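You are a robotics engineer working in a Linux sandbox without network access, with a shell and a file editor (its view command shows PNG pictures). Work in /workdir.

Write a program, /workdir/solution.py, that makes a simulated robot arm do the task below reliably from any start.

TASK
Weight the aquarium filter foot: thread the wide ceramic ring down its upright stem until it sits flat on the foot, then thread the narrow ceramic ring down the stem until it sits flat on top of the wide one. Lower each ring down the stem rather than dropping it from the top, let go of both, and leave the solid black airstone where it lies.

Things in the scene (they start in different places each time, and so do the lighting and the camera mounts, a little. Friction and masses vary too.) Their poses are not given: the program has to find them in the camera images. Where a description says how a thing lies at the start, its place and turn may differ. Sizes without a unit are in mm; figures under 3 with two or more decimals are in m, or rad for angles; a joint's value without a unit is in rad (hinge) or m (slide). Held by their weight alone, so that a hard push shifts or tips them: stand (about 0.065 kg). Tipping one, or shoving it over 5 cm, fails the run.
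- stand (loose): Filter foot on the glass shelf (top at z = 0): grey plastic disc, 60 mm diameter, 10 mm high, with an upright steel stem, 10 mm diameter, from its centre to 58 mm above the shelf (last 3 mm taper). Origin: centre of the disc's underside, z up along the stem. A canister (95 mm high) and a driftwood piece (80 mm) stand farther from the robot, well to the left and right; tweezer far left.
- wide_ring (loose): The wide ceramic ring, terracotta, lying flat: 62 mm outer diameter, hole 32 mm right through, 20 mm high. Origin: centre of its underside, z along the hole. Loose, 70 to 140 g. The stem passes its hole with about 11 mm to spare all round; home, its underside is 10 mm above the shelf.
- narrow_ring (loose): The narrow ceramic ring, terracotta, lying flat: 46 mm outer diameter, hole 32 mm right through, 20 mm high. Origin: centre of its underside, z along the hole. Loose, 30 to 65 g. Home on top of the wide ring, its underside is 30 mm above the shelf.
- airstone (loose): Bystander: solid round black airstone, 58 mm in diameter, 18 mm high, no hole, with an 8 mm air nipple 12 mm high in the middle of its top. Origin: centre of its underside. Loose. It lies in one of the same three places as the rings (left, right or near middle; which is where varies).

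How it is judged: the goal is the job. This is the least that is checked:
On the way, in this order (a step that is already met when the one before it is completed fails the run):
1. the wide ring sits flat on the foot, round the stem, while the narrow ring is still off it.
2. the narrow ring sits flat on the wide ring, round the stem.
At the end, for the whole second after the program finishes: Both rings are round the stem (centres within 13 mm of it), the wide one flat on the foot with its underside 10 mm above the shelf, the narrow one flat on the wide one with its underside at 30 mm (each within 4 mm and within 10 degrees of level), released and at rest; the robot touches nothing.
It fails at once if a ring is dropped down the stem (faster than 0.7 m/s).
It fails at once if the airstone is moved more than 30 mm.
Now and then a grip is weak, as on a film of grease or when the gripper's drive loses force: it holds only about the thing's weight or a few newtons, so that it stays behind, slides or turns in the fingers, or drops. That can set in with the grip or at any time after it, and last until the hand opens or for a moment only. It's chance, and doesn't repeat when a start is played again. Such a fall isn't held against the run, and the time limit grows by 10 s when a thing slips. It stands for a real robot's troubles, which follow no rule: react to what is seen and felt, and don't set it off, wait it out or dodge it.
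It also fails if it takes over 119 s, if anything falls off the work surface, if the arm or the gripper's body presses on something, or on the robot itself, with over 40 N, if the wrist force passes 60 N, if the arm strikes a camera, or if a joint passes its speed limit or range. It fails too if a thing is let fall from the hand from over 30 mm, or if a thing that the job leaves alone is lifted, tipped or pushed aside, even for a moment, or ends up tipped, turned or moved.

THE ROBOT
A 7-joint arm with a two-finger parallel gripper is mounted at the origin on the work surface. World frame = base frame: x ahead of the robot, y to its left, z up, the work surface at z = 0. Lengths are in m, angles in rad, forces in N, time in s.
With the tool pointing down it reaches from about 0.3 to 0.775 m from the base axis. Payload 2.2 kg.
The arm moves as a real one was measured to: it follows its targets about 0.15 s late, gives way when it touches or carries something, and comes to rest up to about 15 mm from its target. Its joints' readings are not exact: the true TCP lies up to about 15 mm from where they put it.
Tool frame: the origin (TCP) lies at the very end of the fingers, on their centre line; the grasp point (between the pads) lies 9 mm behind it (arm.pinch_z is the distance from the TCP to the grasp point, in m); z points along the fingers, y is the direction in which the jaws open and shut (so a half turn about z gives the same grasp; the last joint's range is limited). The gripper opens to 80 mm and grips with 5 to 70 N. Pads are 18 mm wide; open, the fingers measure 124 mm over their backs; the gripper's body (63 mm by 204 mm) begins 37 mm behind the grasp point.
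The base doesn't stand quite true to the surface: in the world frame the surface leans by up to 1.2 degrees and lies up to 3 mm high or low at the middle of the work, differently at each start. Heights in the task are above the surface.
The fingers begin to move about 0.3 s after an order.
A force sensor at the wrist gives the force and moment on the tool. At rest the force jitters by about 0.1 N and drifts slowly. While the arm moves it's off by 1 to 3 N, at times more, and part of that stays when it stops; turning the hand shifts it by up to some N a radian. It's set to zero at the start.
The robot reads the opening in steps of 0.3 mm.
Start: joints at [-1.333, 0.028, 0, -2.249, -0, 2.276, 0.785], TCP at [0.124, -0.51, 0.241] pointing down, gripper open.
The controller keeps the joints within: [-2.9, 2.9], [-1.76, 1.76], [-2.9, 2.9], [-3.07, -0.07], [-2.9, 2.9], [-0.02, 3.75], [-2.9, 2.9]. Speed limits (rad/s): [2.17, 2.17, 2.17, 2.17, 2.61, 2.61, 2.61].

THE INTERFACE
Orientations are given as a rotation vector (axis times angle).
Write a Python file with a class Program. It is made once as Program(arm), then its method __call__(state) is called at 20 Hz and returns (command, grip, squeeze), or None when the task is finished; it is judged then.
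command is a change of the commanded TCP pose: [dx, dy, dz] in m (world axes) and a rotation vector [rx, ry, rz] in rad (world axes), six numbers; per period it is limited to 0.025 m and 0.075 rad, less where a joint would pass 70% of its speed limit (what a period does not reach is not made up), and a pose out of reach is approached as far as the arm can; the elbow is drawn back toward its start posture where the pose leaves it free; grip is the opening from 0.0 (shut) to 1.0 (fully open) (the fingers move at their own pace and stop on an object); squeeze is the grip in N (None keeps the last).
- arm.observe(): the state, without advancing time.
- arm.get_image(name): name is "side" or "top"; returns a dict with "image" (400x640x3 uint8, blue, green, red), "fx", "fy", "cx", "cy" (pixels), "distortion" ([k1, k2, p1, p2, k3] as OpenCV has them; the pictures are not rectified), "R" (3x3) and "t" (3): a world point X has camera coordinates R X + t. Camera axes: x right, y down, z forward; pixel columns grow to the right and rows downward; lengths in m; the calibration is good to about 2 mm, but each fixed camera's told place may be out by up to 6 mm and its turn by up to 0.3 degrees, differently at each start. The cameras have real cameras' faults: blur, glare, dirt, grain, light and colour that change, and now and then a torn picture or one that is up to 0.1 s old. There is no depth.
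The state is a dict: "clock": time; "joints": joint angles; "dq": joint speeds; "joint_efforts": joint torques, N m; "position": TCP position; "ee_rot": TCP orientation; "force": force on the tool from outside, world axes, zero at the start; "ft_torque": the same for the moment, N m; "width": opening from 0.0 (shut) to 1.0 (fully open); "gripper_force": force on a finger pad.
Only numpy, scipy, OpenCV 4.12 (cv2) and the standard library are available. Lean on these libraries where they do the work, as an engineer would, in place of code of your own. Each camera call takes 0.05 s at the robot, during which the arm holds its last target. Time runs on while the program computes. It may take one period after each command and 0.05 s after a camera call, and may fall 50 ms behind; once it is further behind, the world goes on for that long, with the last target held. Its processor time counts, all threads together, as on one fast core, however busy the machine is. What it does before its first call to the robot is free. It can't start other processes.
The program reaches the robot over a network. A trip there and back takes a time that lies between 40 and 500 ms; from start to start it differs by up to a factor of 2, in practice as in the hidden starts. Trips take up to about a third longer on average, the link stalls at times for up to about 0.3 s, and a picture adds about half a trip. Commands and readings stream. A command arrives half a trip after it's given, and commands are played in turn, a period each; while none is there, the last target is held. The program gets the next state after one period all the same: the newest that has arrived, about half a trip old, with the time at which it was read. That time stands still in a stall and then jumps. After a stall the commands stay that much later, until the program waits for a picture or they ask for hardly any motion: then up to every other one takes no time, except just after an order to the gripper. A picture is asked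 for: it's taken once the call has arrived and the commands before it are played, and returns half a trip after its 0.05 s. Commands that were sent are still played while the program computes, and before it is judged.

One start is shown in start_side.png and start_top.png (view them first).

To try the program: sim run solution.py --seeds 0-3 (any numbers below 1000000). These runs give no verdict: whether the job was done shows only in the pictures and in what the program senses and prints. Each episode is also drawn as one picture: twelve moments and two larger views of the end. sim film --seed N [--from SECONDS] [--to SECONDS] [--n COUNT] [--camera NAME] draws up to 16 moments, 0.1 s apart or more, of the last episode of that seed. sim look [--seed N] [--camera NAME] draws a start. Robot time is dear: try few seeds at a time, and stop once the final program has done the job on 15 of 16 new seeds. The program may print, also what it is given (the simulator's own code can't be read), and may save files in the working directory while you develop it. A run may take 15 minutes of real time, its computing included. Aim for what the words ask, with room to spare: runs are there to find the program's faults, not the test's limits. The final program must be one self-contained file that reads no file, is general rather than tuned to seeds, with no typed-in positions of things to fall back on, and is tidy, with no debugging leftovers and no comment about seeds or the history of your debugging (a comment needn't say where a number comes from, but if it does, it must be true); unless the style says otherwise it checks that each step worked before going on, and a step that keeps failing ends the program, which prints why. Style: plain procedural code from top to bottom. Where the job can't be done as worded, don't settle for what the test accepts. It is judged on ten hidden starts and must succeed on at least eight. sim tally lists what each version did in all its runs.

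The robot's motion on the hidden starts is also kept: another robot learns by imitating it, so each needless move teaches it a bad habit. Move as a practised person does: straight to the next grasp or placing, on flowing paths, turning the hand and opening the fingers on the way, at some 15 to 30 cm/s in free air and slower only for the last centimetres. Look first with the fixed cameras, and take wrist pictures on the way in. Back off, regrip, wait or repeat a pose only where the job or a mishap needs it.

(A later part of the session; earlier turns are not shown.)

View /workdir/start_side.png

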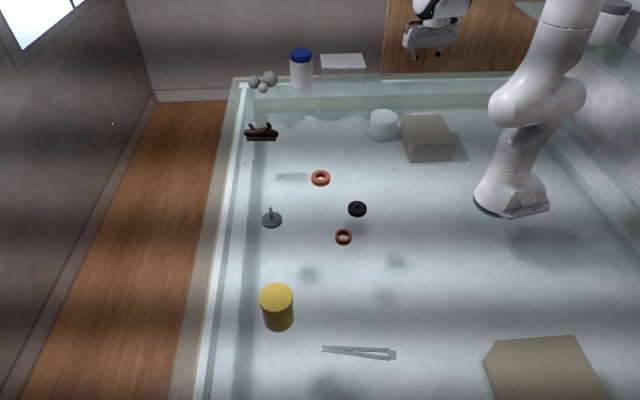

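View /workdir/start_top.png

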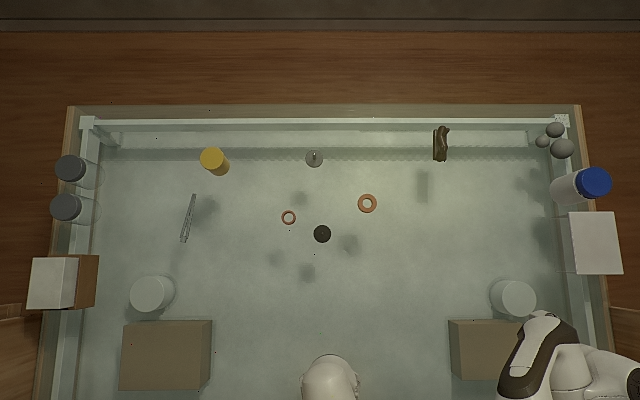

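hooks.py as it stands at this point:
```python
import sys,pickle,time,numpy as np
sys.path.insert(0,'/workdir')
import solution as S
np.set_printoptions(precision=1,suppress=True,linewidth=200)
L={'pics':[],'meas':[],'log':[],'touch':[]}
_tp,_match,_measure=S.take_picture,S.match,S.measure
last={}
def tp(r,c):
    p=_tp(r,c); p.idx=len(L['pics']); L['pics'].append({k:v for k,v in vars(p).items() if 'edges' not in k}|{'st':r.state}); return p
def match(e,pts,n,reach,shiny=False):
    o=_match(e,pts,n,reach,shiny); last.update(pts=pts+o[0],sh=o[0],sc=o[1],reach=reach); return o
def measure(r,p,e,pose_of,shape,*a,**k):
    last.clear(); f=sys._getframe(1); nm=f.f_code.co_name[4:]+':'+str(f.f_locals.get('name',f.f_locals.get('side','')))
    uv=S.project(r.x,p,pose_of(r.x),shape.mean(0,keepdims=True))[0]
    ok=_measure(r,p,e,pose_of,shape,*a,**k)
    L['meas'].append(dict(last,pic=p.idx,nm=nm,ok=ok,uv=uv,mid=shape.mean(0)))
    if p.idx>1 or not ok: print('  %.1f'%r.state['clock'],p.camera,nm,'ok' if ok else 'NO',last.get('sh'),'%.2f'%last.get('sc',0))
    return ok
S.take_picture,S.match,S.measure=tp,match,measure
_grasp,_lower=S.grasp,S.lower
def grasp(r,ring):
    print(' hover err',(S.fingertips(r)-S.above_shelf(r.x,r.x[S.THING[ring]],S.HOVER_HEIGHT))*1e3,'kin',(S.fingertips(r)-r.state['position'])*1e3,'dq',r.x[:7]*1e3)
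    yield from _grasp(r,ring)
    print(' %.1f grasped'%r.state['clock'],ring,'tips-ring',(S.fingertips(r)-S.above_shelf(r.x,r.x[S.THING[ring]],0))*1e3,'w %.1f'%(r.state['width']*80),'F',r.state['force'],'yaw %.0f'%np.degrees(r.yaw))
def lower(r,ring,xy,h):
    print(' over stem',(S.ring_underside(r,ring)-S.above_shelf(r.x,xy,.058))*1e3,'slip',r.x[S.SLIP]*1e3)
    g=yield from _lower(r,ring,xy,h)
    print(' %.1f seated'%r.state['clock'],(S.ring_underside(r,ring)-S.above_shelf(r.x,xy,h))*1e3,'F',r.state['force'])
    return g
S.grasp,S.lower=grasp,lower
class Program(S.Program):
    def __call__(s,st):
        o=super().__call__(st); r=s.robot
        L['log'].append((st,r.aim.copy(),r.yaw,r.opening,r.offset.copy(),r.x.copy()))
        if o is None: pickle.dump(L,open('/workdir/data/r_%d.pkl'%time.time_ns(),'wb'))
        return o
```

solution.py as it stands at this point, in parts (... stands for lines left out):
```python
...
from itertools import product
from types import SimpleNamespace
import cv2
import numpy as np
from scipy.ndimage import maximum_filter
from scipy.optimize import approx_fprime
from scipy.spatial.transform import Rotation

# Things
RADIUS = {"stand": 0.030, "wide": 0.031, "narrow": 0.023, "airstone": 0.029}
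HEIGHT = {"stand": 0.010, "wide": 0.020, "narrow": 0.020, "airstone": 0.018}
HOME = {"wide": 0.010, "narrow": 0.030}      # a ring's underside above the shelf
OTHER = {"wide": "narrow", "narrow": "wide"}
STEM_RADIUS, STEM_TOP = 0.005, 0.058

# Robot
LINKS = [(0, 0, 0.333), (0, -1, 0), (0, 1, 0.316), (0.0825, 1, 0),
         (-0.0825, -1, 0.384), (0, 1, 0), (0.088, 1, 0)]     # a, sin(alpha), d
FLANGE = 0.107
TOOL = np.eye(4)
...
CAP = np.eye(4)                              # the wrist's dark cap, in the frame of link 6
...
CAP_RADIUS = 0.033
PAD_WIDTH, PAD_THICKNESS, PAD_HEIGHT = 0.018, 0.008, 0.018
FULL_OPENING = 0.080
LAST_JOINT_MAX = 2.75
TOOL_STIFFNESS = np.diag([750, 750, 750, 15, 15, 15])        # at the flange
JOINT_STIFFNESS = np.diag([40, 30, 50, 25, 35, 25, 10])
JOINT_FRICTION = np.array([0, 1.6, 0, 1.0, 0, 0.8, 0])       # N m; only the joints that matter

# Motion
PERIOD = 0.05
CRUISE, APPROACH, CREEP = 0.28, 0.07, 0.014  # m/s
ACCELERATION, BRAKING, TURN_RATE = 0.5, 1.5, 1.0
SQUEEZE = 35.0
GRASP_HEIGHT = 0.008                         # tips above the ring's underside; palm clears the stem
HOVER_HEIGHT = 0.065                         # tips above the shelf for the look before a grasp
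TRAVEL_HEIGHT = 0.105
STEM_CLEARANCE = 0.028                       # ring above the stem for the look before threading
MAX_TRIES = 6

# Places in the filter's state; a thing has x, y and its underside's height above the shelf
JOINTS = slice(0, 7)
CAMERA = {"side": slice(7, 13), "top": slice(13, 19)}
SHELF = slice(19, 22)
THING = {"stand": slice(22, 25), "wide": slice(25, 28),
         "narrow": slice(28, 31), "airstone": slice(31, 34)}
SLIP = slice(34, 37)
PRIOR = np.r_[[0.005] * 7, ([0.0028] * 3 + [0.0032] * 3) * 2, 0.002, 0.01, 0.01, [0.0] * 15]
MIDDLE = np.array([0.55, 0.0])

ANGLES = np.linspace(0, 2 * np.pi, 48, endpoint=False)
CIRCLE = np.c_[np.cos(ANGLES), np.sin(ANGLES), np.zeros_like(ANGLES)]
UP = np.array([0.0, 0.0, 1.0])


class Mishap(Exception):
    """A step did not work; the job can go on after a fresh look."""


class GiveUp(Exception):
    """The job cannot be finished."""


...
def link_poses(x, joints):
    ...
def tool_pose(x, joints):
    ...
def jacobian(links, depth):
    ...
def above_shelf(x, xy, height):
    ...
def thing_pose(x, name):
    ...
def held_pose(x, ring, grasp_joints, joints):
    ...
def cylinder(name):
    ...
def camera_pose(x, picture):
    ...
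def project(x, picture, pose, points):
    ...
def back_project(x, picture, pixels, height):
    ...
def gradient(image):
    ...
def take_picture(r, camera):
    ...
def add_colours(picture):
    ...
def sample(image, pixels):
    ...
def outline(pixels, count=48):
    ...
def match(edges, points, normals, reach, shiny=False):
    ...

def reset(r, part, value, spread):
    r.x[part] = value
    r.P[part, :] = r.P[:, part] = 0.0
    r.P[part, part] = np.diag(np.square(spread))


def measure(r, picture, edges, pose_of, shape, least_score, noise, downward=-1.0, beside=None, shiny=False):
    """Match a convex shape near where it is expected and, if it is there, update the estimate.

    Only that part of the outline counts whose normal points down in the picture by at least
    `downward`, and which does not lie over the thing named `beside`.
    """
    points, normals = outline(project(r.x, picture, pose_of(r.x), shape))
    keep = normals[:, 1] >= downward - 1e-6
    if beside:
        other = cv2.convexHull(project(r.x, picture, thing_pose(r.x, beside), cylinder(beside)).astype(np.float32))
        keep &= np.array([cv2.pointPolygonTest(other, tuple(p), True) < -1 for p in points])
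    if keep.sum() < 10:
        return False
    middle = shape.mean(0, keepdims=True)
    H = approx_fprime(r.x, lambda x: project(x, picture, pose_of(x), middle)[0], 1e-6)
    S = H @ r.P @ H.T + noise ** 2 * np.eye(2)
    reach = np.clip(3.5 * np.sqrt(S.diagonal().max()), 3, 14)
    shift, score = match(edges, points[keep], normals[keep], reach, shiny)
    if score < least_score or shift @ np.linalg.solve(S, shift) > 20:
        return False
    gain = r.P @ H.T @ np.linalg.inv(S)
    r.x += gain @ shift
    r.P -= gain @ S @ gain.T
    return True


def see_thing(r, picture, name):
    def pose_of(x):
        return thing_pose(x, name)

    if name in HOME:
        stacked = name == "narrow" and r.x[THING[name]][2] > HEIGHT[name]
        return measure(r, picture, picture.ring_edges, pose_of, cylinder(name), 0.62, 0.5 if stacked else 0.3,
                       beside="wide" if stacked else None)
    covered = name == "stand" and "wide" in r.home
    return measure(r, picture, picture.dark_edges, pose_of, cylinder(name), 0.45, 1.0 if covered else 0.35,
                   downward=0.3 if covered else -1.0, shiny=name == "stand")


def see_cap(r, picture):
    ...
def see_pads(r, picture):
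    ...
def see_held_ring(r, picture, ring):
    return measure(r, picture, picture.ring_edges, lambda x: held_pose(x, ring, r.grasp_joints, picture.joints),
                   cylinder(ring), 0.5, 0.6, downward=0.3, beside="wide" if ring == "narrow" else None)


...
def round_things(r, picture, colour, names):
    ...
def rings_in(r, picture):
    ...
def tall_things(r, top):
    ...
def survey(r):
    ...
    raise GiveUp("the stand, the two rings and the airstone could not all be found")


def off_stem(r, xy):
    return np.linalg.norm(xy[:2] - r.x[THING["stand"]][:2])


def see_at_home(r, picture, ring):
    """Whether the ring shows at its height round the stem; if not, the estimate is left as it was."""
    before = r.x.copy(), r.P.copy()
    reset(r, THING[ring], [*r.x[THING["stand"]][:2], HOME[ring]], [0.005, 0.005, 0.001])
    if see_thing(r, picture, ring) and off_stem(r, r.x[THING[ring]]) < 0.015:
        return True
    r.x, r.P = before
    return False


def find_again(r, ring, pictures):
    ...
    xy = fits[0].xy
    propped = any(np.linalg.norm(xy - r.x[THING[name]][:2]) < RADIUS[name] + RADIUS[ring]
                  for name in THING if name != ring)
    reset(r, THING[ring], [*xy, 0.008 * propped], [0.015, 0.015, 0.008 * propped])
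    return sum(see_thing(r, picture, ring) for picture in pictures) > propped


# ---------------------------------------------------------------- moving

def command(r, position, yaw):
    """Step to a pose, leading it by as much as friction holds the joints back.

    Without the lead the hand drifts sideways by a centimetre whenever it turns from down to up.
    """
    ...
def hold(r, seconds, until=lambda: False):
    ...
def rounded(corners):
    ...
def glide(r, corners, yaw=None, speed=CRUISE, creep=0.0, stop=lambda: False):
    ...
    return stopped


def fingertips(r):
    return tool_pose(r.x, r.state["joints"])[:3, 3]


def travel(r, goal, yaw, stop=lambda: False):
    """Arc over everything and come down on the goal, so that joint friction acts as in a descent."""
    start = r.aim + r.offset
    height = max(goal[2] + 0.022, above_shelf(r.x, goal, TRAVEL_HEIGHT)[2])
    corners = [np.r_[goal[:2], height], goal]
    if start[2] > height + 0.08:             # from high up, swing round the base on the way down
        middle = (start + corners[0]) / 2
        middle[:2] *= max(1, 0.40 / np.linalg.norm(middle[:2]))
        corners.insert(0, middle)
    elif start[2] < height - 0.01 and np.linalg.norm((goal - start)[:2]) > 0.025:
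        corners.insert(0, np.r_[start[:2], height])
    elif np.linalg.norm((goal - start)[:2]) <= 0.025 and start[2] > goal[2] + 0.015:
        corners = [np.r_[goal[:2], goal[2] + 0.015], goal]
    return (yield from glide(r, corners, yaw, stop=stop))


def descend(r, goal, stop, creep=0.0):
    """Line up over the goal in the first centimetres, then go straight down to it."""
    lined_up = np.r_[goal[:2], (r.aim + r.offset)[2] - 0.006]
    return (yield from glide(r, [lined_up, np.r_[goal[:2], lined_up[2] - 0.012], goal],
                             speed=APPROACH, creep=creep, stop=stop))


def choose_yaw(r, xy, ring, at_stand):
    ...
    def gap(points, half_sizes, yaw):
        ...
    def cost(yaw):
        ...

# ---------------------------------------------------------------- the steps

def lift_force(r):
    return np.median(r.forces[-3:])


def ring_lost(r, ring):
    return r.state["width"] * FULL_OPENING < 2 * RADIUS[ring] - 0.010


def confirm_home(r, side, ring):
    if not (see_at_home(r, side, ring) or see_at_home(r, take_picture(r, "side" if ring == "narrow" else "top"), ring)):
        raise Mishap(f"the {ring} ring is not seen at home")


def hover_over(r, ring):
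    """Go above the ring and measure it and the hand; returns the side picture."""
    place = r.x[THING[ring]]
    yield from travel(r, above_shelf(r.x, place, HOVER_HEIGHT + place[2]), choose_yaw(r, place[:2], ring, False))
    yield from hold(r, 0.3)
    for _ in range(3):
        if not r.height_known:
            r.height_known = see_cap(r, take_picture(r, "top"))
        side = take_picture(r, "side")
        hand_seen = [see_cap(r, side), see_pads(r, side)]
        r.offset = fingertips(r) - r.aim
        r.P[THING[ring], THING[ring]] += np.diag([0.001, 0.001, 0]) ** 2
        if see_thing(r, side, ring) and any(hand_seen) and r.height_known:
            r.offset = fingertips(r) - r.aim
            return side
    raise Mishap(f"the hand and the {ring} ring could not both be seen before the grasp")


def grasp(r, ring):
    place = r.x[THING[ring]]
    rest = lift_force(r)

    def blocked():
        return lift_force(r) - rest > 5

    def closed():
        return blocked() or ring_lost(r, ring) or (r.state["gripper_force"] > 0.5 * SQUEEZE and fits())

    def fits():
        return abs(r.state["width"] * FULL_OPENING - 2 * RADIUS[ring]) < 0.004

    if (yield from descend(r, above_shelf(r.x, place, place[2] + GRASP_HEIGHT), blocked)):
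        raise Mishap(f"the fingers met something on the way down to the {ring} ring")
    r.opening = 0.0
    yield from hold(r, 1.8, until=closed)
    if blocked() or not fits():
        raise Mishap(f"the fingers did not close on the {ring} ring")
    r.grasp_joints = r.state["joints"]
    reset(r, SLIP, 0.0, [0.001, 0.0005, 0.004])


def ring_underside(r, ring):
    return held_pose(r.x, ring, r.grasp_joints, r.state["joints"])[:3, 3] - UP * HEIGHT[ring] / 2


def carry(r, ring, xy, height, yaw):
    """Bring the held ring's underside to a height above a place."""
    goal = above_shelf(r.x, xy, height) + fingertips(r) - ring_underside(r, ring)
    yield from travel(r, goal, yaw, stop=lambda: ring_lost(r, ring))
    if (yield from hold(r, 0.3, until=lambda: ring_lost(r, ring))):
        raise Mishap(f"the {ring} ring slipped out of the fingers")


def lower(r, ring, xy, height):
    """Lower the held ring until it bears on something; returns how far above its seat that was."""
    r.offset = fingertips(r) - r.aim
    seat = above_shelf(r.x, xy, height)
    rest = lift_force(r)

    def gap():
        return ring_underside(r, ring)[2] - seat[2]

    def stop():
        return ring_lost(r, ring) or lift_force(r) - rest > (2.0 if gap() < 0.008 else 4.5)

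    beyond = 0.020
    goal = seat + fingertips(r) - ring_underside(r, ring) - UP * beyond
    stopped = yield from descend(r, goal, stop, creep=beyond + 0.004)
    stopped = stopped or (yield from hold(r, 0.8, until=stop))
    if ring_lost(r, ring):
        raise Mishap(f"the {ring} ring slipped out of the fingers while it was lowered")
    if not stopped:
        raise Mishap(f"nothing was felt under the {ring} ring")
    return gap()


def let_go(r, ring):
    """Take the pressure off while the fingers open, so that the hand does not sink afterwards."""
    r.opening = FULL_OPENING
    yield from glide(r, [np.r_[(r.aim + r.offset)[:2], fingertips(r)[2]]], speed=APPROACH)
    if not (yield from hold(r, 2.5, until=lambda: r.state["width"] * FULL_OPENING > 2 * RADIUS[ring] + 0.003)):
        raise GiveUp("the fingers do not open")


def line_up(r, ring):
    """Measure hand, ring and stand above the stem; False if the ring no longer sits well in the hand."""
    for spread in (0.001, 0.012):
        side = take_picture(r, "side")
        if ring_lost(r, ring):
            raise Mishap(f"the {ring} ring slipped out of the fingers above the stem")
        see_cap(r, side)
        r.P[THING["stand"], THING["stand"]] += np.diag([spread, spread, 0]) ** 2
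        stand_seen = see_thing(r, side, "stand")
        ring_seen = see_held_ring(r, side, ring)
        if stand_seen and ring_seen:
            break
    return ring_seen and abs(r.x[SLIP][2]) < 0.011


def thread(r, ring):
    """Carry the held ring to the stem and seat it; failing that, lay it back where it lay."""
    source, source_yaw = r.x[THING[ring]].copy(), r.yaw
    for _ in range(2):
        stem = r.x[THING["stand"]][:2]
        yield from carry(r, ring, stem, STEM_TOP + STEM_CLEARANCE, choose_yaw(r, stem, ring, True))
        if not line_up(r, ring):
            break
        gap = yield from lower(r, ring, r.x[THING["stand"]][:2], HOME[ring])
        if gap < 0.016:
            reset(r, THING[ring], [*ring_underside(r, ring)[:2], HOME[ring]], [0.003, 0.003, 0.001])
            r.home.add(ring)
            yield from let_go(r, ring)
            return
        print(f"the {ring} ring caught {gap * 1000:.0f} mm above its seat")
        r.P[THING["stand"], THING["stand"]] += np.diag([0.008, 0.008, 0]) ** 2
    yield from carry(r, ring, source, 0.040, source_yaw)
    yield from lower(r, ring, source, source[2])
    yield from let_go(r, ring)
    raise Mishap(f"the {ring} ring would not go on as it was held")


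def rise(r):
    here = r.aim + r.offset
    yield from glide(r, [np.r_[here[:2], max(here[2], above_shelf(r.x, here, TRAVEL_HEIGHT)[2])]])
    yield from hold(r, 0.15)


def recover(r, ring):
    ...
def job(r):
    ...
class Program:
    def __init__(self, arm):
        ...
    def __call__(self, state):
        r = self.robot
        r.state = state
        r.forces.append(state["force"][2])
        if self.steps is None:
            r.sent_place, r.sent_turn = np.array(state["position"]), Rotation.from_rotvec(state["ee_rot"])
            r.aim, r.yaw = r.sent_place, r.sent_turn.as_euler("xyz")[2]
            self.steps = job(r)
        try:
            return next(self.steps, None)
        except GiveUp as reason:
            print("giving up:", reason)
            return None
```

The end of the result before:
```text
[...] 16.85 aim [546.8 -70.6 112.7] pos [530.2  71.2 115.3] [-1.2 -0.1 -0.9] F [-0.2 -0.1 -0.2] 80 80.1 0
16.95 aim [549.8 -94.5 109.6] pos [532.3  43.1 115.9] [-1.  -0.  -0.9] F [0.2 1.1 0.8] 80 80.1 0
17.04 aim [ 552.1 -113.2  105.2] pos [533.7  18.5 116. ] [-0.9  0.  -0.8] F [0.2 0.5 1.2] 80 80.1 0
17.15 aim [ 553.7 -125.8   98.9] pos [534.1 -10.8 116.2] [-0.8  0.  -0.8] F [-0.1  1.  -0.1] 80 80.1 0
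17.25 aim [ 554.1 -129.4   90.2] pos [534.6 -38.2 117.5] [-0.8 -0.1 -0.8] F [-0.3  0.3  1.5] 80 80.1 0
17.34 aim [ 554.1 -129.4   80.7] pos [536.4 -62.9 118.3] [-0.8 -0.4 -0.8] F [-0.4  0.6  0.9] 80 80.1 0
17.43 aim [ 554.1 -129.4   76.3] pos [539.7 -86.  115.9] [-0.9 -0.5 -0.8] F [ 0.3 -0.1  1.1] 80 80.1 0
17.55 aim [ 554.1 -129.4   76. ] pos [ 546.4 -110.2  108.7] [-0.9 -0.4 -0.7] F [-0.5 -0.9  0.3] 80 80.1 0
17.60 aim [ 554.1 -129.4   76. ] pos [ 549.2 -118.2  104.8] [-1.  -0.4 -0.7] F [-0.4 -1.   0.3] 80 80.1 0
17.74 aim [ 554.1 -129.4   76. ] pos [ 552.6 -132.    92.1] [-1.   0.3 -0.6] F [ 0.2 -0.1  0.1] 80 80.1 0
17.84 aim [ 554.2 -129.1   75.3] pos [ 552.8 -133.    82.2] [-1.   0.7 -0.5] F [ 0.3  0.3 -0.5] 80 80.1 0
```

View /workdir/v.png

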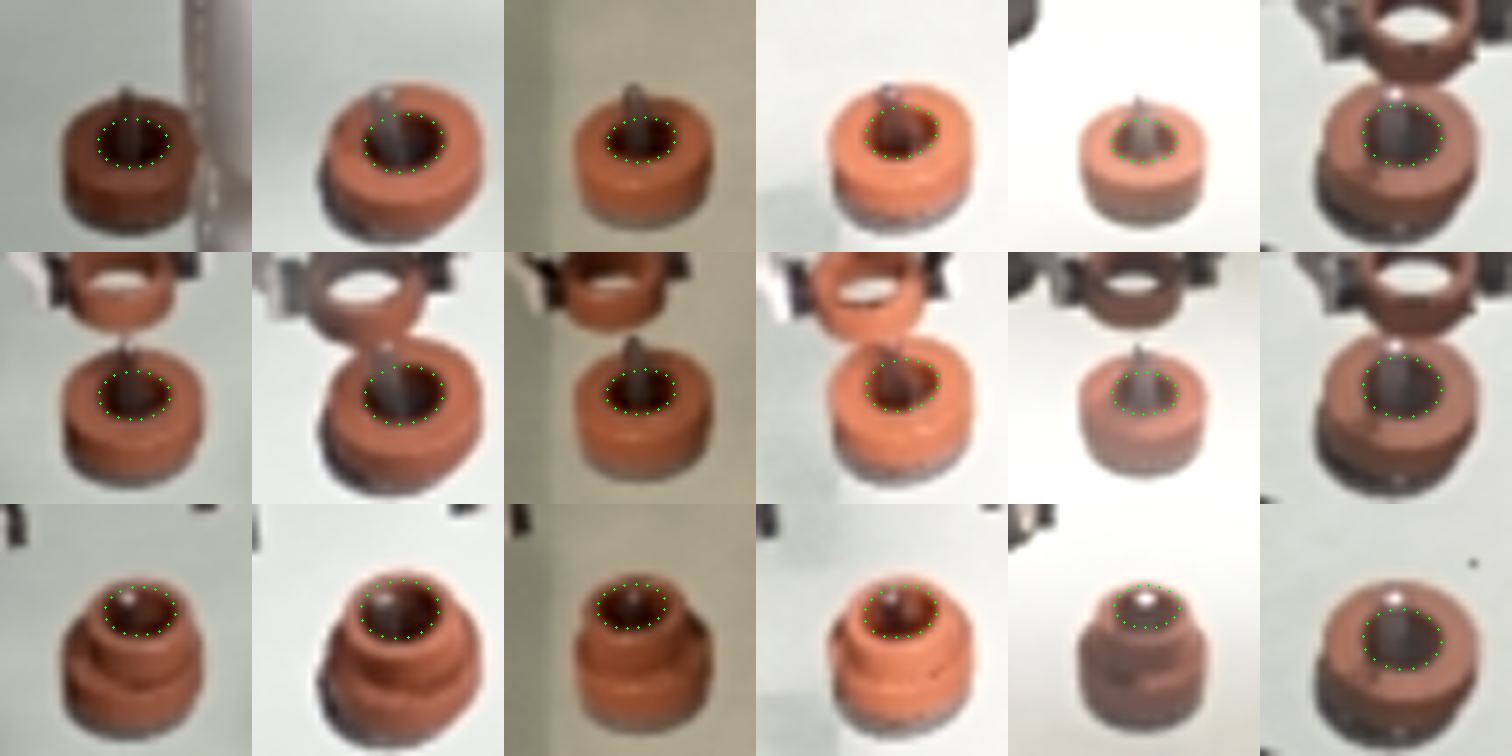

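```bash
cd /workdir; cat > sag.py <<'E'
import pickle,glob,sys,numpy as np,solution as S
np.set_printoptions(precision=1,suppress=True,linewidth=200)
for f in sorted(glob.glob('data/r_*'))[int(sys.argv[1]):]:
    L=pickle.load(open(f,'rb')); log=L['log']; c=np.array([l[0]['clock'] for l in log])
    for p in L['pics'][2:]:
        if p['camera']!='side': continue
        i=np.searchsorted(c,p['st']['clock']-1e-6)
        if i+45>len(log): continue
        b=np.arctan2(log[i][1][1],log[i][1][0]); R=np.array([[np.cos(b),np.sin(b),0],[-np.sin(b),np.cos(b),0],[0,0,1]])
        e=lambda st,aim:R@(st['position']-aim)*1e3
        z0=p['st']['position'][2]; o=[]
        for dz in(.028,.05,.07):
            j=next((j for j in range(i,min(i+55,len(log))) if log[j][0]['position'][2]<z0-dz),None)
            if j: o.append(e(log[j][0],log[i+15][1])[:2])
        print('held' if log[i][3]==0 else 'open','rest',e(p['st'],log[i-1][1]),'corr',(R@(log[i+15][1]-log[i-1][1]))[:2]*1e3,*o)
    print()
E
python3 sag.py 2
```

```text
open rest [ 2.   0.5 -5.7] corr [1.1 0.1] [-1.7 -0.2] [ 0.3 -0.1]
held rest [ 2.4 -3.  -4.7] corr [-0.8  2.4] [-1.3 -2.7] [-1.1 -2.5] [-0.6 -2.4]
open rest [-1.2 -2.4 -4.3] corr [ 3.5 -0.5] [-0.9 -2.1] [-0.8 -2.1]
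held rest [ 1.7  1.3 -3.7] corr [-2.9 -2.5] [-1.2  0.9] [-0.5  0.8]

open rest [-0.2 -0.1 -4.9] corr [ 3.3 -1.9] [-0.9 -0.9] [ 1.  -0.7]
held rest [ 1.9  0.7 -3.8] corr [-0.5 -0.6] [-0.8 -0.2] [-1.2 -0.5] [-1.1 -0.7]
open rest [-2.3  0.1 -4.5] corr [6.4 1.8] [-1.7 -0.1] [-1.3  0.1]
held rest [ 2.7 -1.8 -4. ] corr [-4.3 -0.9] [-1.  -1.1] [-0.9 -0.9]

open rest [-1.6  0.6 -5.9] corr [5.1 0.2] [-1.8  0.2] [ 0.4 -0.1]
held rest [ 0.5 -1.9 -4.7] corr [-1.9  0.8] [-2.  -1.3] [-1.1 -1.4] [-0.8 -1.4]
open rest [-1.6  0.6 -4.7] corr [ 1.8 -1.6] [-1.8  0.6] [-1.3  0.6]
held rest [ 1.8 -1.5 -4.1] corr [-2.8 -0.5] [-1.7 -1.2] [-0.6 -1.3]

open rest [-2.  -0.7 -5.3] corr [3.1 3.4] [-1.2 -0.9] [ 0.8 -0.8]
held rest [ 3.2  0.8 -5.4] corr [-2.8  1.2] [-2.4  0. ] [-1.7  0.1] [-1.3  0.1]
open rest [ 2.5 -2.  -3.8] corr [0.  2.5] [-1.1 -1.6] [-1.  -1.3]
held rest [-2.9  0.6 -6.1] corr [ -30.1 -139.6] [ -38.  -163.6]
held rest [-2.9  0.5 -6.1] corr [ -30.1 -139.6] [ -38.  -163.6]
```

```bash
cd /workdir; python3 - <<'E'
s=open('solution.py').read()
def rep(a,b):
    global s
    assert s.count(a)>=1,a
    s=s.replace(a,b)
def between(a,b,new):
    global s
    i=s.index(a); j=s.index(b,i); s=s[:i]+new+s[j:]
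rep('STEM_RADIUS, STEM_TOP = 0.005, 0.058','HOLE_RADIUS, STEM_RADIUS = 0.016, 0.005')
rep('''STEM_CLEARANCE = 0.028                       # ring above the stem for the look before threading''',
    '''LINE_UP_HEIGHT = 0.078                       # ring above its seat for the look before threading''')
rep('STEM_TOP + STEM_CLEARANCE','HOME[ring] + LINE_UP_HEIGHT')
rep('CRUISE, APPROACH, CREEP = 0.28, 0.07, 0.014  # m/s','CRUISE, APPROACH, THREADING, CREEP = 0.28, 0.10, 0.07, 0.014     # m/s')
between('def measure(','    middle = shape.mean','''def measure(r, picture, edges, pose_of, shape, least_score, noise, downward=-1.0, shiny=False):
    """Match a convex shape near where it is expected and, if it is there, update the estimate.

    Only that part of the outline counts whose normal points down in the picture by `downward` or more.
    """
    points, normals = outline(project(r.x, picture, pose_of(r.x), shape))
    keep = normals[:, 1] >= downward - 1e-6
''')
between('        stacked = name ==','    covered =','''        return measure(r, picture, picture.ring_edges, pose_of, cylinder(name), 0.62, 0.3)
''')
rep('''cylinder(ring), 0.5, 0.6, downward=0.3, beside="wide" if ring == "narrow" else None)''','''cylinder(ring), 0.4, 0.6, downward=0.3)''')
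between('def see_at_home','# ---------------------------------------------------------------- moving','''def wide_at_home(r, picture):
    """Whether the wide ring shows round the stem; if not, the estimate is left as it was."""
    before = r.x.copy(), r.P.copy()
    reset(r, THING["wide"], [*r.x[THING["stand"]][:2], HOME["wide"]], [0.006, 0.006, 0.001])
    if see_thing(r, picture, "wide") and off_stem(r, r.x[THING["wide"]]) < 0.016:
        return True
    r.x, r.P = before
    return False


def narrow_at_home(r, side):
    """Whether the dark hole on top of the stack is at the narrow ring's height, not the wide one's."""
    rims = {ring: project(r.x, side, np.eye(4), CIRCLE * (HOLE_RADIUS - 0.001)
                          + above_shelf(r.x, r.x[THING["wide"]], HOME[ring] + HEIGHT[ring])) for ring in HOME}
    shift, score = match(side.dark_edges, *outline(rims["narrow"]), 7)
    to_wide = rims["wide"].mean(0) - rims["narrow"].mean(0)
    return score > 0.5 and np.linalg.norm(shift) < 5 and np.linalg.norm(shift - to_wide) > 2


def find_again(r, ring, pictures):
    """Find a ring after a mishap, at home or wherever it has come to lie. The side picture is first."""
    if ring == "wide":
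        at_home = any(wide_at_home(r, picture) for picture in pictures)
    else:
        at_home = narrow_at_home(r, pictures[0])
    fits = [fit for picture in pictures for fit in rings_in(r, picture)
            if fit.name == ring and off_stem(r, fit.xy) > (0.045 if at_home else 0.02)
            and np.linalg.norm(fit.xy - r.x[THING[OTHER[ring]]][:2]) > 0.02]
    if at_home and not (fits and ring == "narrow"):
        r.home.add(ring)
        return True
    r.home.discard(ring)
    if not fits:
        return False
    xy = fits[0].xy
    propped = any(np.linalg.norm(xy - r.x[THING[name]][:2]) < RADIUS[name] + RADIUS[ring]
                  for name in THING if name != ring)
    reset(r, THING[ring], [*xy, 0.008 * propped], [0.015, 0.015, 0.008 * propped])
    views = sum(see_thing(r, picture, ring) for picture in pictures)
    return views >= (2 if propped else 1)


''')
rep('''def travel(r''','''def note_offset(r):
    """Note where the fingertips will be relative to the aim during the coming descent.

    Along the arm's reach it keeps to its aim while descending, wherever it had come to rest.
    """
    outward = np.r_[r.aim[:2], 0] / np.linalg.norm(r.aim[:2])
    r.offset = fingertips(r) - r.aim - outward * ((r.state["position"] - r.aim) @ outward + 0.001)


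def travel(r''')
rep('def descend(r, goal, stop, creep=0.0):','def descend(r, goal, speed, stop, creep=0.0):')
rep('speed=APPROACH, creep=creep','speed=speed, creep=creep')
rep('np.median(r.forces[-3:])','np.median([state["force"][2] for state in r.history[-3:]])')
rep('forces=[]','history=[]')
rep('r.forces.append(state["force"][2])','r.history.append(state)')
between('def ring_lost','def hover_over','''def slack(state, ring):
    """How much wider than the ring the fingers stand."""
    return state["width"] * FULL_OPENING - 2 * RADIUS[ring]


def ring_lost(r, ring):
    return slack(r.state, ring) < -0.008


''')
rep('''        r.offset = fingertips(r) - r.aim
        r.P[THING[ring], THING[ring]] += np.diag([0.001, 0.001, 0]) ** 2
''','''        loosen(r, ring, 0.001)
''')
rep('''            r.offset = fingertips(r) - r.aim
''','''            note_offset(r)
''')
rep('''    r.offset = fingertips(r) - r.aim
    seat''','''    note_offset(r)
    seat''')
rep('''def measure(''','''def loosen(r, name, spread):
    """Allow for a thing having moved by about this much."""
    r.P[THING[name], THING[name]] += np.diag([spread, spread, 0]) ** 2


def measure(''')
rep('r.P[THING["stand"], THING["stand"]] += np.diag([spread, spread, 0]) ** 2','loosen(r, "stand", spread)')
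rep('r.P[THING["stand"], THING["stand"]] += np.diag([0.008, 0.008, 0]) ** 2','loosen(r, "stand", 0.008)')
between('def grasp(','def ring_underside','''def open_fingers(r, ring):
    r.opening = FULL_OPENING
    if not (yield from hold(r, 2.5, until=lambda: slack(r.state, ring) > 0.005)):
        raise GiveUp("the fingers do not open")


def grasp(r, ring):
    place = r.x[THING[ring]]
    rest = lift_force(r)

    def blocked():
        return lift_force(r) - rest > 5

    def on_ring():
        return abs(slack(r.state, ring)) < 0.004

    def firm():
        return r.state["gripper_force"] > SQUEEZE / 2

    def closed():
        stalled = all(abs(slack(state, ring)) < 0.004 for state in r.history[-8:])
        return blocked() or ring_lost(r, ring) or firm() or stalled

    if (yield from descend(r, above_shelf(r.x, place, place[2] + GRASP_HEIGHT), APPROACH, blocked)):
        raise Mishap(f"the fingers met something on the way down to the {ring} ring")
    for _ in range(3):
        r.opening = 2 * RADIUS[ring] - 0.016     # so that they cannot shut on the stem after a slip
        yield from hold(r, 2.0, until=closed)
        yield from hold(r, 0.2, until=on_ring)
        if blocked() or not on_ring():
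            raise Mishap(f"the fingers did not close on the {ring} ring")
        if firm():
            r.grasp_joints = r.state["joints"]
            reset(r, SLIP, 0.0, [0.001, 0.0005, 0.004])
            return
        print(f"the grip on the {ring} ring is weak")
        yield from open_fingers(r, ring)
    raise Mishap(f"no firm grip on the {ring} ring")


''')
rep('descend(r, goal, stop, creep=beyond','descend(r, goal, THREADING, stop, creep=beyond')
between('    yield from glide(r, [np.r_[(r.aim + r.offset)[:2], fingertips','def line_up','''    here = r.aim + r.offset
    yield from glide(r, [np.r_[here[:2], max(here[2], fingertips(r)[2] - 0.002)]], speed=APPROACH)
    yield from open_fingers(r, ring)


''')
between('def rise(','class Program','''def rise(r, xy=None):
    """Lift the empty hand clear of everything, and on to above a place if one is given."""
    here = r.aim + r.offset
    corners = [np.r_[here[:2], max(here[2], above_shelf(r.x, here, TRAVEL_HEIGHT)[2])]]
    if xy is not None and np.linalg.norm(xy - here[:2]) > 0.03:
        corners.append(np.r_[xy, corners[0][2]])
    yield from glide(r, corners)
    yield from hold(r, 0.15)


def recover(r, ring):
    """Look for the ring from above where the hand last had it; failing that, from out of the way."""
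    last_held = next(state for state in reversed(r.history) if slack(state, ring) > -0.004)
    r.opening = FULL_OPENING
    if not ring_lost(r, ring):
        yield from open_fingers(r, ring)
    yield from rise(r, tool_pose(r.x, last_held["joints"])[:2, 3])
    if off_stem(r, r.aim) < 0.1:
        loosen(r, "stand", 0.004)
    for attempt in range(3):
        pictures = []
        for camera in ("side", "top"):
            pictures.append(add_colours(take_picture(r, camera)))
            if find_again(r, ring, pictures):
                return
        if attempt == 0:
            bearing = min(np.arctan2(r.aim[1], r.aim[0]), 0) - 0.6
            aside = np.array([0.48 * np.cos(bearing), 0.48 * np.sin(bearing), 0.20])
            yield from glide(r, [r.aim + r.offset + 0.05 * UP, aside], max(r.yaw, bearing - np.pi / 2))
            yield from hold(r, 0.3)
    raise GiveUp(f"the {ring} ring is not lying flat anywhere in view")


def job(r):
    survey(r)
    for _ in range(MAX_TRIES):
        try:
            if "wide" not in r.home:
                yield from hover_over(r, "wide")
                yield from grasp(r, "wide")
                yield from thread(r, "wide")
            side = yield from hover_over(r, "narrow")
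            if not (wide_at_home(r, side) or wide_at_home(r, take_picture(r, "top"))):
                raise Mishap("wide", "is not seen on the foot")
            yield from grasp(r, "narrow")
            yield from thread(r, "narrow")
            yield from rise(r)
            if not narrow_at_home(r, take_picture(r, "side")):
                raise Mishap("narrow", "is not seen on the wide one")
        except Mishap as mishap:
            ring, trouble = mishap.args
            print(f"the {ring} ring {trouble}")
            yield from recover(r, ring)
        if len(r.home) == 2:
            print("both rings are on the stem")
            return
    raise GiveUp(f"the job was not done in {MAX_TRIES} tries")


''')
rep('"""A step did not work; the job can go on after a fresh look."""','"""A step did not work; the job can go on after a fresh look. Arguments: the ring, the trouble."""')
rep('Mishap(f"the hand and the {ring} ring could not both be seen before the grasp")','Mishap(ring, "and the hand could not both be seen before the grasp")')
rep('Mishap(f"the fingers met something on the way down to the {ring} ring")','Mishap(ring, "was not reached: the fingers met something on the way down")')
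rep('Mishap(f"the fingers did not close on the {ring} ring")','Mishap(ring, "did not end up between the fingers")')
rep('Mishap(f"no firm grip on the {ring} ring")','Mishap(ring, "could not be gripped firmly")')
rep('Mishap(f"nothing was felt under the {ring} ring")','Mishap(ring, "met nothing at the height of its seat")')
rep('Mishap(f"the {ring} ring ','Mishap(ring, "')
open('solution.py','w').write(s)
E
sed -i 's/(r,ring,xy,h):/(r,ring,xy,h):/' hooks.py
cat > dev.py <<'E'
import sys; sys.path.insert(0,'/workdir')
from hooks import *
E
sim run dev.py --seeds 8,16,17,18
```

```text
seed 8: ran (26.9 s, 0.12 s of it while the program computed)
  peaks (forces smoothed over 0.04 s; joint_speed as a share of its limit): {'wrist_N': 11.17, 'joint_speed': 0.32}
  printed:
      4.5 top cap: ok [1.3 1.1] 0.88
      5.0 side cap: ok [-0.8  0.9] 0.61
      5.0 side pads:-1 ok [-0.1  0.3] 0.75
      5.0 side pads:1 ok [0.5 0.3] 0.80
      5.0 side thing:wide ok [-0.  -0.1] 0.89
     hover err [-4.6 -2.1 -9.2] kin [-2.7 -0.9 -2.2] dq [-2.2  3.1 -2.  -1.9  1.1 -1.   0.3]
     6.6 grasped wide tips-ring [ 2.6 -1.7  8.1] w 60.1 F [-0.6  0.6  2.3] yaw -80
      9.8 side cap: ok [0.7 0.3] 0.74
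      9.8 side thing:stand ok [ 0.1 -0. ] 0.80
      9.8 side held_ring: ok [ 1.3 -0.3] 0.88
     over stem [ 2.3 -0.1 29.8] slip [-0.1  0.2 -0.6]
     12.1 seated [ 1.3 -1.3  1.2] F [-0.6 -0.2  1.8]
      16.1 side cap: ok [0.4 0.8] 0.77
      16.1 side pads:-1 ok [-0.3  0.5] 0.81
      16.1 side pads:1 ok [0.4 0.3] 0.77
      16.1 side thing:narrow ok [-0.   0.1] 0.90
      16.1 side thing:wide ok [-0.2 -0.1] 0.83
     hover err [ 2.6 -1.1  0.2] kin [-2.6  1.1 -3.9] dq [-0.8  5.3  1.6 -2.2  2.7 -1.3  0.3]
     18.0 grasped narrow tips-ring [ 2.7 -0.1  8.2] w 44.8 F [-0.2  0.3  0.8] yaw -91
      21.1 side cap: ok [-0.1  0.2] 0.75
      21.1 side thing:stand ok [-0.5  0.3] 0.87
      21.1 side held_ring: ok [ 0.4 -0.6] 0.90
     over stem [-1.8 -0.6 51. ] slip [ 0.1  0.1 -1.6]
     23.2 seated [0.9 0.1 1.6] F [-1.2  0.1  3.3]
    both rings are on the stem
seed 16: ran (33.93 s, 0.59 s of it while the program computed)
  peaks (forces smoothed over 0.04 s; joint_speed as a share of its limit): {'wrist_N': 1.24, 'joint_speed': 0.41}
  printed:
      6.4 top cap: ok [3.  1.2] 0.89
      7.1 side cap: ok [0.5 1.7] 0.72
      7.1 side pads:1 NO [0.5 2.2] 0.39
      7.1 side thing:wide NO [-0.4  0.1] 0.56
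      7.8 side cap: ok [0.1 0.1] 0.73
      7.8 side pads:1 NO [0.4 2.2] 0.39
      7.8 side thing:wide NO [-0.3  0. ] 0.56
      8.5 side cap: ok [0.1 0. ] 0.72
      8.5 side pads:1 NO [0.3 2.2] 0.39
      8.5 side thing:wide NO [-0.4  0. ] 0.55
    the wide ring and the hand could not both be seen before the grasp
      10.0 side thing:wide NO [-0.4  3.3] 0.30
      10.0 side thing:wide ok [ 0.  -0.1] 0.85
      11.7 side cap: ok [0.2 0. ] 0.72
      11.7 side pads:1 NO [0.2 2.2] 0.49
      11.7 side thing:wide NO [-0.   0.1] 0.57
      12.4 side cap: ok [0.1 0.3] 0.73
      12.4 side pads:1 NO [0.2 2.2] 0.46
      12.4 side thing:wide NO [-0.   0.2] 0.57
      13.0 side cap: ok [0.2 0.2] 0.73
      13.0 side pads:1 NO [0.  2.1] 0.45
      13.0 side thing:wide NO [-0.1  0.2] 0.59
    the wide ring and the hand could not both be seen before the grasp
      14.5 side thing:wide NO [ 8.2 -2.4] 0.17
      14.5 side thing:wide ok [-0.1  0.2] 0.76
      16.2 side cap: ok [0.  0.1] 0.73
      16.2 side pads:1 NO [-0.1  2.3] 0.51
      16.2 side thing:wide NO [-0.1 -0.1] 0.50
      16.8 side cap: ok [0.2 0.2] 0.74
      16.8 side pads:1 NO [-0.2  2.3] 0.50
      16.8 side thing:wide NO [ 0.  -0.1] 0.49
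      17.5 side cap: ok [0.2 0.2] 0.74
      17.5 side pads:1 NO [-0.2  2.3] 0.51
      17.5 side thing:wide NO [ 0.  -0.1] 0.49
    the wide ring and the hand could not both be seen before the grasp
      19.0 side thing:wide NO [ 8.2 -5.3] 0.16
      19.0 side thing:wide ok [-0.1  0. ] 0.76
      20.6 side cap: ok [0.1 0.1] 0.73
      20.6 side pads:1 NO [-0.1  2.4] 0.47
      20.6 side thing:wide NO [-0.1  0. ] 0.50
      21.3 side cap: ok [-0.   0.2] 0.74
      21.3 side pads:1 NO [-0.1  2.4] 0.47
      21.3 side thing:wide NO [-0.1  0. ] 0.50
      22.0 side cap: ok [-0.   0.2] 0.74
      22.0 side pads:1 NO [-0.   2.5] 0.48
      22.0 side thing:wide NO [-0.  0.] 0.50
    the wide ring and the hand could not both be seen before the grasp
      23.4 side thing:wide NO [ 8.2 -5.3] 0.17
      23.4 side thing:wide ok [-0.1  0. ] 0.75
      25.1 side cap: ok [0.1 0.1] 0.74
      25.1 side pads:1 NO [-0.2  2.2] 0.43
      25.1 side thing:wide NO [ 0.7 -0. ] 0.47
      25.8 side cap: ok [-0.   0.2] 0.74
      25.8 side pads:1 NO [-0.3  2.2] 0.44
      25.8 side thing:wide NO [ 0.7 -0.1] 0.47
      26.5 side cap: ok [0.1 0.1] 0.74
      26.5 side pads:1 NO [-0.4  2.1] 0.43
      26.5 side thing:wide NO [ 0.7 -0. ] 0.48
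    the wide ring and the hand could not both be seen before the grasp
      27.9 side thing:wide NO [8.1 0.1] 0.19
      27.9 side thing:wide ok [-0.1  0. ] 0.74
      29.5 side cap: ok [0.2 0. ] 0.73
      29.5 side pads:1 NO [-0.3  2.3] 0.44
      29.5 side thing:wide NO [ 0.7 -0. ] 0.48
      30.2 side cap: ok [0.2 0. ] 0.73
      30.2 side pads:1 NO [-0.4  2.2] 0.43
      30.2 side thing:wide NO [ 0.7 -0. ] 0.48
      30.9 side cap: ok [0.1 0. ] 0.73
      30.9 side pads:1 NO [-0.5  2. ] 0.43
      30.9 side thing:wide NO [ 0.7 -0. ] 0.48
    the wide ring and the hand could not both be seen before the grasp
      32.3 side thing:wide NO [ 8.2 -0.8] 0.16
      32.3 side thing:wide ok [-0.1 -0.1] 0.74
    giving up: the job was not done in 6 tries
seed 17: ran (25.46 s, 0.13 s of it while the program computed)
  peaks (forces smoothed over 0.04 s; joint_speed as a share of its limit): {'wrist_N': 7.15, 'joint_speed': 0.39}
  printed:
      4.7 top cap: ok [-0.7  2.1] 0.88
      5.1 side cap: ok [0.5 1.2] 0.74
      5.1 side pads:-1 ok [0.2 0.2] 0.75
      5.1 side pads:1 ok [0.5 0.1] 0.81
      5.1 side thing:wide ok [-0. -0.] 0.89
     hover err [ -5.8   3.3 -10.2] kin [-4.3  1.6 -3.1] dq [ 1.6  3.5  1.5 -5.3  0.1 -0.8  0.2]
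     6.7 grasped wide tips-ring [ 2.5 -0.2  8.3] w 61.7 F [-1.3 -0.6  4. ] yaw -83
      9.2 side cap: ok [0.4 0.5] 0.82
      9.2 side thing:stand ok [-0. -0.] 0.80
      9.2 side held_ring: ok [-0.2  0.3] 0.87
     over stem [ 2.5 -1.3 28.6] slip [-0.  -0.   0.8]
     11.2 seated [ 0.8  0.8 -0.3] F [-0.8  0.1  1.6]
      15.0 side cap: ok [0.3 0.6] 0.72
      15.0 side pads:-1 ok [0.7 0.3] 0.82
      15.0 side pads:1 ok [0.8 0.3] 0.80
      15.0 side thing:narrow ok [-0. -0.] 0.91
      15.0 side thing:wide ok [-0.4  1. ] 0.89
     hover err [0.3 2.  0.1] kin [-5.   1.3 -4.4] dq [ 2.   5.4  3.4 -4.   2.4 -1.2  0.4]
     16.8 grasped narrow tips-ring [2.5 0.  8.4] w 44.5 F [-0.3 -0.1  1.3] yaw -83
      19.9 side cap: ok [0.4 0.3] 0.76
      19.9 side thing:stand ok [-0.1  0.2] 0.84
      19.9 side held_ring: ok [-0.3 -0. ] 0.90
     over stem [ 3.9 -0.  49.6] slip [ 0.  -0.1 -0.1]
     22.0 seated [ 1.1  1.  -1.4] F [-1.   0.1  2.7]
    both rings are on the stem
seed 18: ran (29.07 s, 0.12 s of it while the program computed)
  peaks (forces smoothed over 0.04 s; joint_speed as a share of its limit): {'wrist_N': 10.21, 'joint_speed': 0.38}
  printed:
      5.8 top cap: ok [-0.5  0.7] 0.88
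      6.4 side cap: ok [-0.1  2.3] 0.78
      6.4 side pads:-1 ok [-0.4  0.4] 0.72
      6.4 side pads:1 ok [0.9 0.7] 0.82
      6.4 side thing:wide ok [0.1 0.2] 0.87
     hover err [ -5.1   3.2 -12.6] kin [-3.7  1.5 -3.8] dq [ 1.3  6.2  1.5 -3.   1.6 -0.   0.9]
     8.2 grasped wide tips-ring [2.4 0.7 9. ] w 61.4 F [-1.2 -0.2  3.2] yaw -79
      10.8 side cap: ok [0.1 0.5] 0.83
      10.8 side thing:stand ok [-0.  -0.1] 0.83
      10.8 side held_ring: ok [-0.6 -0.1] 0.87
     over stem [ 0.3 -1.2 30.8] slip [ 0.1 -0.1 -0.1]
     13.0 seated [0.9 1.3 0.9] F [-1.  0.  3.]
      17.0 side cap: ok [-0.7 -0. ] 0.79
      17.0 side pads:-1 ok [1.2 0.9] 0.61
      17.0 side pads:1 NO [0.3 1.1] 0.51
      17.0 side thing:narrow ok [-0.3  0.1] 0.80
      17.0 side thing:wide NO [ 6.9 -1. ] 0.20
      17.6 top thing:wide ok [-0.4 -0.4] 0.92
     hover err [ 1.4  2.2 -0. ] kin [-4.7  1.9 -5.8] dq [ 0.7  6.8  3.8 -3.8  3.9  0.  -0.1]
     19.5 grasped narrow tips-ring [2.9 0.1 8.2] w 45.5 F [-0.1 -0.4  1.4] yaw -38
      22.8 side cap: ok [0.3 0.5] 0.81
      22.8 side thing:stand ok [-0. -0.] 0.85
      22.8 side held_ring: ok [-0.4 -0.1] 0.88
     over stem [ 2.1 -0.  49.2] slip [ 0.1 -0.1 -0.3]
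     25.1 seated [ 0.8  0.2 -1.3] F [-1.2 -0.1  3.3]
    both rings are on the stem
seed 8 drawn, picture: /workdir/pics/film_27_8.png
seed 16 drawn, picture: /workdir/pics/film_27_16.png
seed 17 drawn, picture: /workdir/pics/film_27_17.png
seed 18 drawn, picture: /workdir/pics/film_27_18.png
4 run
```

View /workdir/pics/film_27_16.png

```bash
cd /workdir; cat > ov.py <<'E'
import pickle,glob,sys,numpy as np,cv2
rows=[]
for k in sys.argv[1:]:
    L=pickle.load(open(sorted(glob.glob('data/r_*'))[int(k)],'rb')); T=[]
    for i,p in enumerate(L['pics']):
        M=[m for m in L['meas'] if m['pic']==i and 'cap' not in m['nm']]
        if i<2 or not M: continue
        c=[m for m in M if 'thing' in m['nm']][0]['uv']; x,y=int(c[0])-30,int(c[1])-36; z=6
        im=cv2.resize(p['image'][y:y+54,x:x+60],None,fx=z,fy=z,interpolation=2)
        for m in M:
            for q in (m.get('pts',np.zeros((0,2)))[::2]-[x,y]+.5)*z: cv2.circle(im,(int(q[0]),int(q[1])),1,(0,255,0) if m['ok'] else (0,0,255),-1)
        T.append(im)
    rows.append(np.hstack(T[:5]))
w=max(r.shape[1] for r in rows)
cv2.imwrite('v.png',np.vstack([np.pad(r,((0,0),(0,w-r.shape[1]),(0,0))) for r in rows]))
E
python3 ov.py -4 -3 -2 -1
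```

View /workdir/v.png

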